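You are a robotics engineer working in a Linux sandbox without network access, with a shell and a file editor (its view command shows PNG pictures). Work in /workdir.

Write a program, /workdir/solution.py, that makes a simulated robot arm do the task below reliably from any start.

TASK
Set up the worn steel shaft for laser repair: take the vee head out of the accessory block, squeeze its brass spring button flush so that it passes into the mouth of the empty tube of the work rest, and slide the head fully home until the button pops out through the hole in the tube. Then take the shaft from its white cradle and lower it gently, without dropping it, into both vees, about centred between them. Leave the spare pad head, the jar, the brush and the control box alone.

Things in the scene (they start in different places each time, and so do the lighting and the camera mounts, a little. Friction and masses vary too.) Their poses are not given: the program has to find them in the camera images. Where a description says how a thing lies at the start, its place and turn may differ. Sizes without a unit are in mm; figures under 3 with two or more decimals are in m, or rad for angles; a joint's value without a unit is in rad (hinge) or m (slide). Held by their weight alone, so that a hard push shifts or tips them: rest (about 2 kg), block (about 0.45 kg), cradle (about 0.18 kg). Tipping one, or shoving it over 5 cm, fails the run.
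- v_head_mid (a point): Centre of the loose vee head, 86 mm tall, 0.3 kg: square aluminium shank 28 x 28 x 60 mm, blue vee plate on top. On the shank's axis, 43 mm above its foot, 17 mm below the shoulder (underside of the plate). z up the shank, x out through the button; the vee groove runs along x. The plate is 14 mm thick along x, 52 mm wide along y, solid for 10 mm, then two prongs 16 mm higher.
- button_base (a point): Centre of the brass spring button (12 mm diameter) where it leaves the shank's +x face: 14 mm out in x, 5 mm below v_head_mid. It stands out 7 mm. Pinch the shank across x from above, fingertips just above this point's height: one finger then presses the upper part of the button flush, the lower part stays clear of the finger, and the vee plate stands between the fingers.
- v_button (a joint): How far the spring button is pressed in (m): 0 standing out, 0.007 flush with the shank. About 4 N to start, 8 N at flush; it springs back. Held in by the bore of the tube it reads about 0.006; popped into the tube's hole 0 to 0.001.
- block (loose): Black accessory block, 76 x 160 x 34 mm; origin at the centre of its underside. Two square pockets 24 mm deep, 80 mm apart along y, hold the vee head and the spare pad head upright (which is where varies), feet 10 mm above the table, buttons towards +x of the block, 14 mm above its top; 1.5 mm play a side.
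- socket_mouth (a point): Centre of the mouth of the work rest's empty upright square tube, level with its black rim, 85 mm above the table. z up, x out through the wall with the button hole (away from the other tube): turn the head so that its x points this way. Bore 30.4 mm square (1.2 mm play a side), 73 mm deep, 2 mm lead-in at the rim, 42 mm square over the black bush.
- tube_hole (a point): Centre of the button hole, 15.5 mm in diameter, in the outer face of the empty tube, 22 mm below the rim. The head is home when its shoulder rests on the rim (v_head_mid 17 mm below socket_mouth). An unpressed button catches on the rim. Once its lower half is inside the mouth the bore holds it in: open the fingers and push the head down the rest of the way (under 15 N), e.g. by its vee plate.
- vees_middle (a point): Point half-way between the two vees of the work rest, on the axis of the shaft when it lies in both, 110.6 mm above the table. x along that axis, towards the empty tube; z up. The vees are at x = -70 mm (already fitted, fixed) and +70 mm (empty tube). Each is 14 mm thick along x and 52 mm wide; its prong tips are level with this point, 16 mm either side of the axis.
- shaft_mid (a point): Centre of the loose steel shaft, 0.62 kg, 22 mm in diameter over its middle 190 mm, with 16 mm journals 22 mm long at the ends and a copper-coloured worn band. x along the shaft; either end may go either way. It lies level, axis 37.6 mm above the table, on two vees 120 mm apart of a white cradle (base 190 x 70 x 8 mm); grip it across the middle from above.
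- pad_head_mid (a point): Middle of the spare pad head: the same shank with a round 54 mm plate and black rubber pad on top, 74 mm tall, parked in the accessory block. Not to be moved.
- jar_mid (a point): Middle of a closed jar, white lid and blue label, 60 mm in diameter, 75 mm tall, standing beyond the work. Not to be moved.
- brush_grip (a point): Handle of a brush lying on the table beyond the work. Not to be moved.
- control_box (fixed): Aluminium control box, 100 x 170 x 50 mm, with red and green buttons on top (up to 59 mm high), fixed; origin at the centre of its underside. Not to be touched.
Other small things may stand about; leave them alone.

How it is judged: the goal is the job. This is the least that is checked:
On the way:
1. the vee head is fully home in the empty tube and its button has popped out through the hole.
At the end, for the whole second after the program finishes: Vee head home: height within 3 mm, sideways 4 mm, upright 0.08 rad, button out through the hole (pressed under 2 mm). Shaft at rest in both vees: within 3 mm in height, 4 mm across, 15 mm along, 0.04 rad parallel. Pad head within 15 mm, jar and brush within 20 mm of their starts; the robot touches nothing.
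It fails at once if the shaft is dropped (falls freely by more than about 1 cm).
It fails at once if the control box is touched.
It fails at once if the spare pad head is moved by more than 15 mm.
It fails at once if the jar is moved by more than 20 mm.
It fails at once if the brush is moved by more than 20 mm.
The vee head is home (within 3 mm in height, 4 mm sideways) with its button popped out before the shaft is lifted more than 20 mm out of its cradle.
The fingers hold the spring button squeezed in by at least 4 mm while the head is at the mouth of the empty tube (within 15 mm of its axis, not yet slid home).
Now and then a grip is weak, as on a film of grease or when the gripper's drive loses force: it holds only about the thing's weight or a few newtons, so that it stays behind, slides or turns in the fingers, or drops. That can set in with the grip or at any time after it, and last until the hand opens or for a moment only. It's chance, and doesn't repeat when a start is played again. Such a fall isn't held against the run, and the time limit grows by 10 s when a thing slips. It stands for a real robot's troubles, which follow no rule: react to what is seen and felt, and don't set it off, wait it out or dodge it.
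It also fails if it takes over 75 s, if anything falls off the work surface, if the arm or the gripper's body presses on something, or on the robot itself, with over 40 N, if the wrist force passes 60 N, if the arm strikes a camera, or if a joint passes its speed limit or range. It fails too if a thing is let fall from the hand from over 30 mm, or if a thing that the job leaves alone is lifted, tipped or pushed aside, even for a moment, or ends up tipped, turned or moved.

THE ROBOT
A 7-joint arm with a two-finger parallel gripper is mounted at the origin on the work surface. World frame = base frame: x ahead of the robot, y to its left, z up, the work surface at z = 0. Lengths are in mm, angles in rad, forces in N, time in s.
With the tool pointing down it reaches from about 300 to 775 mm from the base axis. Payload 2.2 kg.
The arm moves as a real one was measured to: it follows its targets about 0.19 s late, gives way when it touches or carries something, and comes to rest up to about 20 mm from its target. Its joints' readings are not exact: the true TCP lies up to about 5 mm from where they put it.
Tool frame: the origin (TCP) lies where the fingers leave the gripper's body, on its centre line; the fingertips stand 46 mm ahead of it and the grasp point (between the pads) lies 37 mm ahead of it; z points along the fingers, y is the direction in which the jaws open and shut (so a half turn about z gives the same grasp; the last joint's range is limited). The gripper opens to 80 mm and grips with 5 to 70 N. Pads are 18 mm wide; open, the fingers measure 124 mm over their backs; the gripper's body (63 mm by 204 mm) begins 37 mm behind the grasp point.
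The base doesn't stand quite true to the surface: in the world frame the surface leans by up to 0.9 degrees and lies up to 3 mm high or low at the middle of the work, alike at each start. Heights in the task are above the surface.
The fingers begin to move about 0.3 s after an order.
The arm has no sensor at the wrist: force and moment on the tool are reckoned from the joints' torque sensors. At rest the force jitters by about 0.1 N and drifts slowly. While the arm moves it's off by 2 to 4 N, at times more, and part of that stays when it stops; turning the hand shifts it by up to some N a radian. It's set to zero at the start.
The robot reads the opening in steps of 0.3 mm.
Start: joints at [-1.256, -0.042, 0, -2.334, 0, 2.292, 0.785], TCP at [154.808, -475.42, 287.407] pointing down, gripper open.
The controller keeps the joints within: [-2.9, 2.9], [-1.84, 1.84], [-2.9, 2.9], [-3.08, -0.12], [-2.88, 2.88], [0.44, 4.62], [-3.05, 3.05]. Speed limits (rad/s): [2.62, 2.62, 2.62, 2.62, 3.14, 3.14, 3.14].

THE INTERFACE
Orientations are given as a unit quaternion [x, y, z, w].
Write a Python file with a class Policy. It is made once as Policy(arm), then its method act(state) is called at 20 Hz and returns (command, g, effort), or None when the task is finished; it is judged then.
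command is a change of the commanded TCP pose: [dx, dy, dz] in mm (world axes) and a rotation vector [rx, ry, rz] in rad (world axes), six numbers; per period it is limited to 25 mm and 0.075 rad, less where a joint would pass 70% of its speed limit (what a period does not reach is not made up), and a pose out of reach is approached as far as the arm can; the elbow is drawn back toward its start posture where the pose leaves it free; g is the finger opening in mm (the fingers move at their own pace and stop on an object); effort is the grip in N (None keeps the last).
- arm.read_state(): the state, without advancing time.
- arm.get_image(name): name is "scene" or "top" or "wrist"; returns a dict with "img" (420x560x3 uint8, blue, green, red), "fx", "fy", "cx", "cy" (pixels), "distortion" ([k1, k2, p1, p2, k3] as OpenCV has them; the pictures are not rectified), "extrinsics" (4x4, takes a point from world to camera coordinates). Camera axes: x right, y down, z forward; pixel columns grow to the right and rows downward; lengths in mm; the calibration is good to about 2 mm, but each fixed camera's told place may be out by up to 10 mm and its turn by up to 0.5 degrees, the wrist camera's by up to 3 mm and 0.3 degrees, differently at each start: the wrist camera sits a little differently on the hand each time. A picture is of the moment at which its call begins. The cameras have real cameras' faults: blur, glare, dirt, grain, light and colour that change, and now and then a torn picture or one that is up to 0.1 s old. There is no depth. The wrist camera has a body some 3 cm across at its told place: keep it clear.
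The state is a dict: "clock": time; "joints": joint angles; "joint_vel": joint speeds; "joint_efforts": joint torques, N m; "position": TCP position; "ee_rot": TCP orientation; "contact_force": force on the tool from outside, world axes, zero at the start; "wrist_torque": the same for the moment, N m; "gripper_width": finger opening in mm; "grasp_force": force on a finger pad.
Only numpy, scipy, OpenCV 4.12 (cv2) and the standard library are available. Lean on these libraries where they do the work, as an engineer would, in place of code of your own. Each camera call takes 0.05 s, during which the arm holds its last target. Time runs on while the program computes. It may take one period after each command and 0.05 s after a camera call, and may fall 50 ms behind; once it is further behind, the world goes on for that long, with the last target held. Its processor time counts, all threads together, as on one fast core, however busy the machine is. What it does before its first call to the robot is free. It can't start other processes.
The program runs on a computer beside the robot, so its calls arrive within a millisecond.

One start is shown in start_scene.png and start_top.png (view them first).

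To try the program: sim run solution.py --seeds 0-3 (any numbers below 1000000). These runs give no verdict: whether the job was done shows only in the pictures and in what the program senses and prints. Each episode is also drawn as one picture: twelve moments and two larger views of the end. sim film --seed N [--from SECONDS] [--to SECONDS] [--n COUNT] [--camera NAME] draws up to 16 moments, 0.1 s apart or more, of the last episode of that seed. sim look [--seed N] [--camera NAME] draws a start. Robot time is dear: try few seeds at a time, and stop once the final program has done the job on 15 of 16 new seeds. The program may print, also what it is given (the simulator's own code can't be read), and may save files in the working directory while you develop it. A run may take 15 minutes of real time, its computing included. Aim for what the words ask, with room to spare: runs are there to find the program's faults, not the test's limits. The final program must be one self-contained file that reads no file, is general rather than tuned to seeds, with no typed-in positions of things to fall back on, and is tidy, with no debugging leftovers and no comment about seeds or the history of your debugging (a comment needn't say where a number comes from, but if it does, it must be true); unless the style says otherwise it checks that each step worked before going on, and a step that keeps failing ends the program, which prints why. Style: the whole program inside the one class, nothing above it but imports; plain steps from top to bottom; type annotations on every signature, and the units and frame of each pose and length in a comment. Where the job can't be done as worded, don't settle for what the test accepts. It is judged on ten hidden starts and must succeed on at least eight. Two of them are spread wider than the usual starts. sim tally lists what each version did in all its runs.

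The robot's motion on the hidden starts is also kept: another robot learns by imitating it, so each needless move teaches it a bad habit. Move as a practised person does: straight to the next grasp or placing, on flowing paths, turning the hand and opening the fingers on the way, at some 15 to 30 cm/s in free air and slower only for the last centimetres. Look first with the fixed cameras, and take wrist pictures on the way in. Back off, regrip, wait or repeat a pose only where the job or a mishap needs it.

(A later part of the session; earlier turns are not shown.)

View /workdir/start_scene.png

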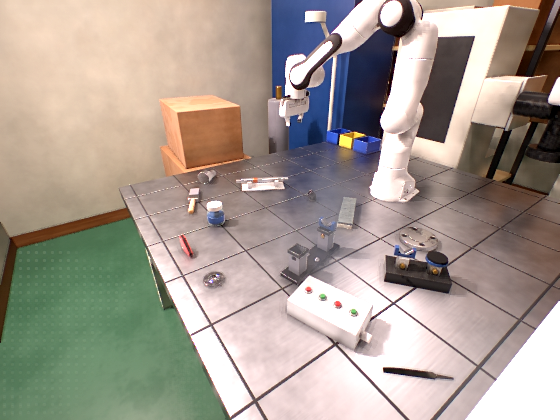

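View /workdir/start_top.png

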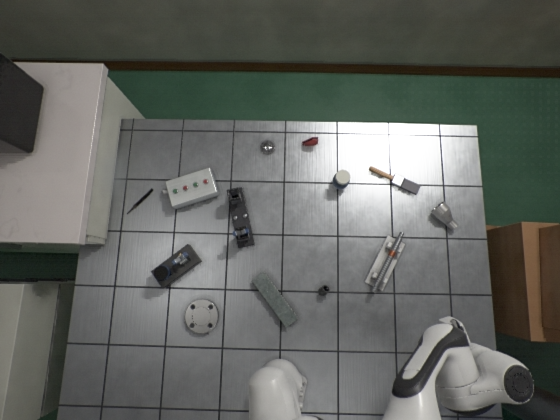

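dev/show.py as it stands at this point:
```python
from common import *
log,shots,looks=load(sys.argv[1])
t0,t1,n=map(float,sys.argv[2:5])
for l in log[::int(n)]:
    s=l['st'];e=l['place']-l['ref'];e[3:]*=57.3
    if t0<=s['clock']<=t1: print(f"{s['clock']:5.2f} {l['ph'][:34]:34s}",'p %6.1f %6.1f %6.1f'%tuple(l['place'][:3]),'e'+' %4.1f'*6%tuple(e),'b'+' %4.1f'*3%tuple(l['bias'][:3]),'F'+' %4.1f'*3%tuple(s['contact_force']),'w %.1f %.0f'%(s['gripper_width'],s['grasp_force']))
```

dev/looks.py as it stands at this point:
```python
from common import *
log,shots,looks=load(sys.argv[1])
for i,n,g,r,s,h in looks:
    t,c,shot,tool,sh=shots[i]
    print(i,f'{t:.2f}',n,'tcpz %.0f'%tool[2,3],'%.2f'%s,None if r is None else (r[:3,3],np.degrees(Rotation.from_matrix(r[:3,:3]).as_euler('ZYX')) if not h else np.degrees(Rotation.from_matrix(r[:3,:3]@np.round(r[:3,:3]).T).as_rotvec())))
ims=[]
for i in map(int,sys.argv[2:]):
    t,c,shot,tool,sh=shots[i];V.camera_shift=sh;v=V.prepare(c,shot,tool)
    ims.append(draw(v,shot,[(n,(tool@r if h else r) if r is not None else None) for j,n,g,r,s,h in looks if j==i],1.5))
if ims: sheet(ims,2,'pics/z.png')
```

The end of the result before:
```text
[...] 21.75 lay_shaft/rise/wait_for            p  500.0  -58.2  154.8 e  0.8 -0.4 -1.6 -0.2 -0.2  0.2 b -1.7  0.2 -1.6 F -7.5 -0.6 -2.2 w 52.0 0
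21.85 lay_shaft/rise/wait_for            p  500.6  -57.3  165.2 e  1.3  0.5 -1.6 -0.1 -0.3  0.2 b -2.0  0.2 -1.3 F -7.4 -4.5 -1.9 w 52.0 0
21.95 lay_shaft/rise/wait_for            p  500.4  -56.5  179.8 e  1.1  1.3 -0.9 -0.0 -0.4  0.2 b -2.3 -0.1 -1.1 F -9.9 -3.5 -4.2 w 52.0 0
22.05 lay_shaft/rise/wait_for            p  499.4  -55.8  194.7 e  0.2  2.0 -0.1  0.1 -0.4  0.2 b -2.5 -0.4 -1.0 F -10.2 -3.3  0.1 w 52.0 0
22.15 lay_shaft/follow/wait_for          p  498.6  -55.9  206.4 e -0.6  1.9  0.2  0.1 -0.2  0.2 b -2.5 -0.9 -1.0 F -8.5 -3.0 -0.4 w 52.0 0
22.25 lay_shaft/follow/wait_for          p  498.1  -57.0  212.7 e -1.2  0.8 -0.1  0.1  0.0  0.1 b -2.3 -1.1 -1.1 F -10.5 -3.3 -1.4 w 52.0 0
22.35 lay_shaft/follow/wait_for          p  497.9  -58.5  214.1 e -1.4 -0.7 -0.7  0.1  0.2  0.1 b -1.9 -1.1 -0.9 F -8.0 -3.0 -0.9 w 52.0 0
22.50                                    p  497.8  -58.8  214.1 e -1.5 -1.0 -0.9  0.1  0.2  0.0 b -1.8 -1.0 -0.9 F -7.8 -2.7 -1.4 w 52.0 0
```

View /workdir/pics/film_19_0.png

```bash
cd /workdir; export OMP_NUM_THREADS=1 OPENBLAS_NUM_THREADS=1; python3 dev/show.py 1 8.6 11.1 2; python3 dev/looks.py 1 13 26 27 39 44 45 >/dev/null
```

View /workdir/pics/z.png

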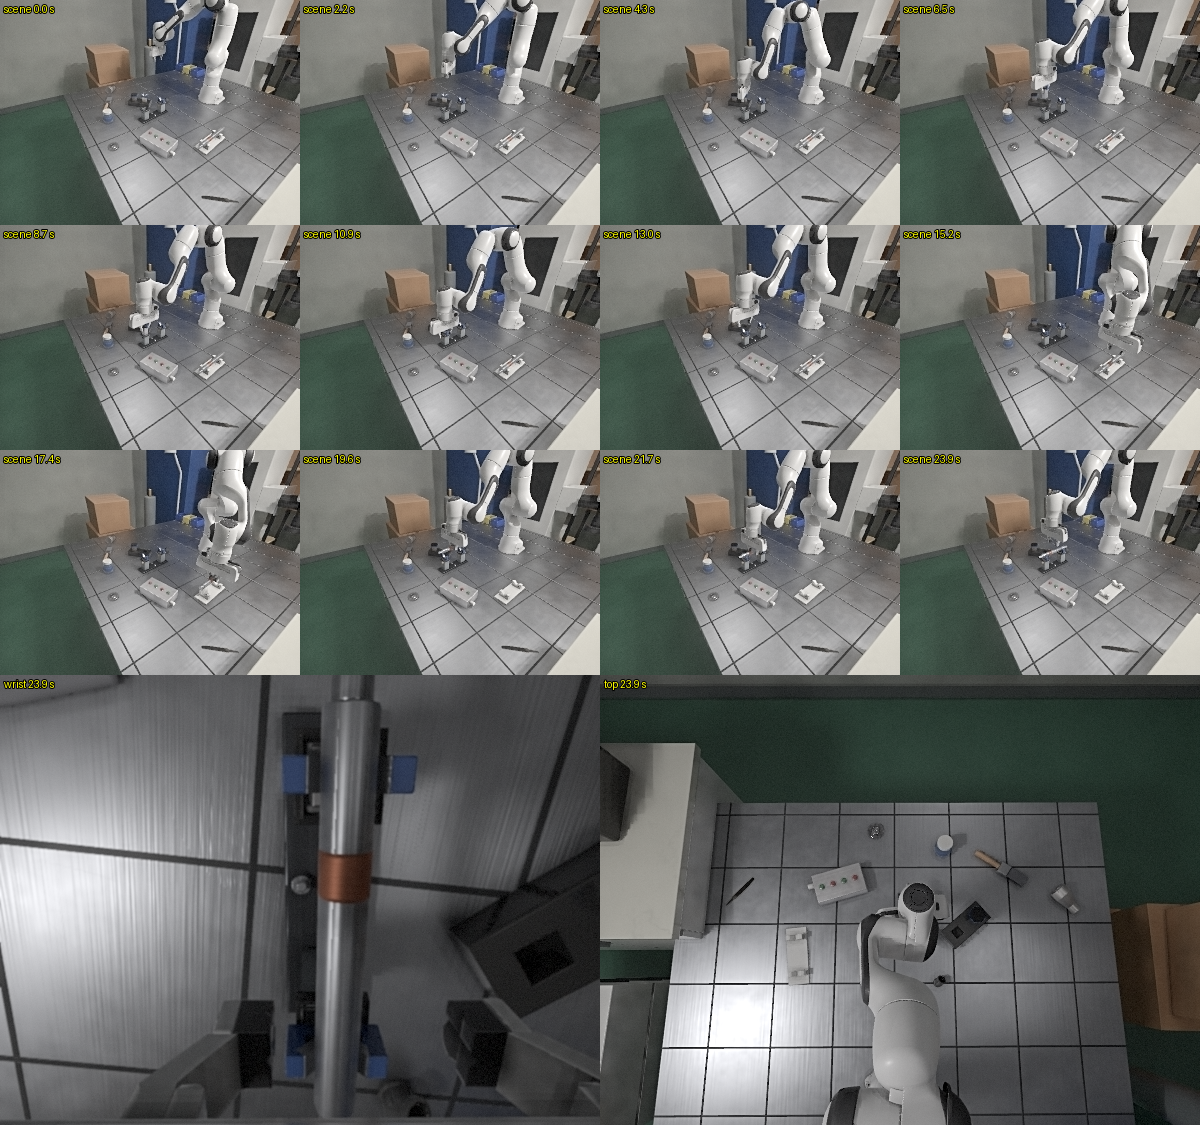

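```text
 8.65 insert_head/press                  p  568.6  -50.6  164.8 e  0.2  0.3 -0.0 -0.1  0.0  0.1 b  0.7  0.6 -1.0 F  0.1  0.8 -1.9 w 27.5 69
 8.75 insert_head/press                  p  568.6  -50.4  161.6 e  0.2  0.5 -0.2 -0.2  0.0  0.1 b  0.7  0.6 -1.0 F  1.5  1.8 -3.9 w 27.5 69
 8.85 insert_head/press                  p  568.6  -50.1  158.4 e  0.2  0.7 -0.5 -0.3  0.1  0.2 b  0.7  0.6 -1.0 F  0.5  1.0 -2.5 w 27.5 70
 8.95 insert_head/press                  p  568.6  -50.1  155.2 e  0.2  0.8 -0.6 -0.4  0.1  0.2 b  0.7  0.6 -1.0 F -1.4 -0.9 -2.6 w 27.5 70
 9.05 insert_head/press                  p  568.6  -50.0  152.2 e  0.2  0.8 -0.7 -0.4  0.1  0.3 b  0.7  0.6 -1.0 F -1.0 -0.4 -4.3 w 27.5 69
 9.15 insert_head/press                  p  568.5  -50.0  149.2 e  0.1  0.9 -0.6 -0.5  0.1  0.3 b  0.7  0.6 -1.0 F  1.0  1.8 -2.6 w 27.5 69
 9.25 insert_head/press                  p  568.4  -50.0  146.2 e  0.1  0.9 -0.6 -0.5  0.1  0.3 b  0.7  0.6 -1.0 F  0.4  0.5 -1.8 w 27.5 69
 9.35 insert_head/press                  p  568.3  -49.9  143.2 e -0.0  0.9 -0.6 -0.5  0.1  0.3 b  0.7  0.6 -1.0 F  3.0  1.2 -3.8 w 27.5 70
 9.45 insert_head/press                  p  568.2  -49.9  140.2 e -0.1  1.0 -0.6 -0.5  0.1  0.3 b  0.7  0.6 -1.0 F -0.2  0.5 -3.2 w 27.5 69
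 9.55 insert_head/press                  p  568.1  -49.9  137.2 e -0.3  1.0 -0.6 -0.6  0.1  0.3 b  0.7  0.6 -1.0 F  0.0  0.5 -3.0 w 27.5 69
 9.65 insert_head/press                  p  568.2  -49.9  135.0 e -0.2  1.0  0.2 -0.6  0.0  0.3 b  0.7  0.6 -1.0 F -4.5  0.1  4.8 w 27.5 74
 9.75 insert_head/wait_for               p  568.2  -49.8  135.0 e -0.2  1.0  0.0 -0.6  0.0  0.4 b  0.7  0.6 -1.0 F -4.5 -0.8  5.6 w 27.5 74
 9.85 insert_head/wait_for               p  568.2  -49.8  134.9 e -0.2  1.1 -0.0 -0.7  0.0  0.4 b  0.7  0.6 -1.0 F -3.9 -0.9  7.0 w 27.5 75
 9.95 insert_head/wait_for               p  568.2  -49.9  135.0 e -0.2  1.0  0.0 -0.6  0.0  0.2 b  0.7  0.6 -1.0 F -3.9 -1.7  6.8 w 27.5 74
10.05 insert_head/wait_for               p  568.2  -49.9  135.0 e -0.2  0.9  0.0 -0.5  0.0  0.0 b  0.7  0.6 -1.0 F -4.9 -1.1  6.0 w 27.5 74
10.15 insert_head/wait_for               p  568.4  -50.1  135.3 e  0.0  0.8  0.3 -0.4 -0.0 -0.1 b  0.7  0.6 -1.0 F  0.5  0.4  3.9 w 34.0 1
10.25 insert_head/press                  p  568.3  -50.7  135.3 e -0.0  0.2  0.3 -0.4 -0.0 -0.2 b  0.7  0.6 -1.0 F  1.3 -0.7  0.3 w 43.5 0
10.35 insert_head/press                  p  568.3  -51.2  135.2 e -0.1 -0.3  0.3 -0.4 -0.0 -0.2 b  0.7  0.6 -1.0 F  0.7 -0.9  0.4 w 53.2 0
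10.45 insert_head/press                  p  568.1  -51.6  134.9 e -0.2 -0.7  0.3 -0.5 -0.0 -0.3 b  0.7  0.6 -1.0 F  0.8  1.4 -0.2 w 59.1 0
10.55 insert_head/press                  p  567.8  -51.7  132.2 e -0.6 -0.9 -0.1 -0.5  0.1 -0.3 b  0.7  0.6 -1.0 F  0.1  0.6  0.8 w 60.0 0
10.65 insert_head/press                  p  567.5  -51.4  128.4 e -0.9 -0.6 -0.9 -0.6  0.1 -0.2 b  0.7  0.6 -1.0 F  1.7 -0.8  0.5 w 60.0 0
10.75 insert_head/press                  p  567.3  -51.0  124.9 e -1.1 -0.1 -1.4 -0.7  0.1 -0.1 b  0.7  0.6 -1.0 F -0.5  0.3  0.1 w 60.0 0
10.85 insert_head/press                  p  567.0  -50.8  121.8 e -1.3  0.1 -1.5 -0.7  0.1 -0.1 b  0.7  0.6 -1.0 F  0.4  1.2  1.2 w 60.0 0
10.95 insert_head/press                  p  567.0  -50.9  118.9 e -1.4 -0.0 -1.4 -0.7  0.1 -0.1 b  0.7  0.6 -1.0 F  1.5  0.5 -1.6 w 60.0 0
11.05 insert_head/press                  p  567.0  -51.0  116.1 e -1.4 -0.2 -1.2 -0.7  0.1 -0.1 b  0.7  0.6 -1.0 F  1.0 -0.3 -0.2 w 60.0 0
```

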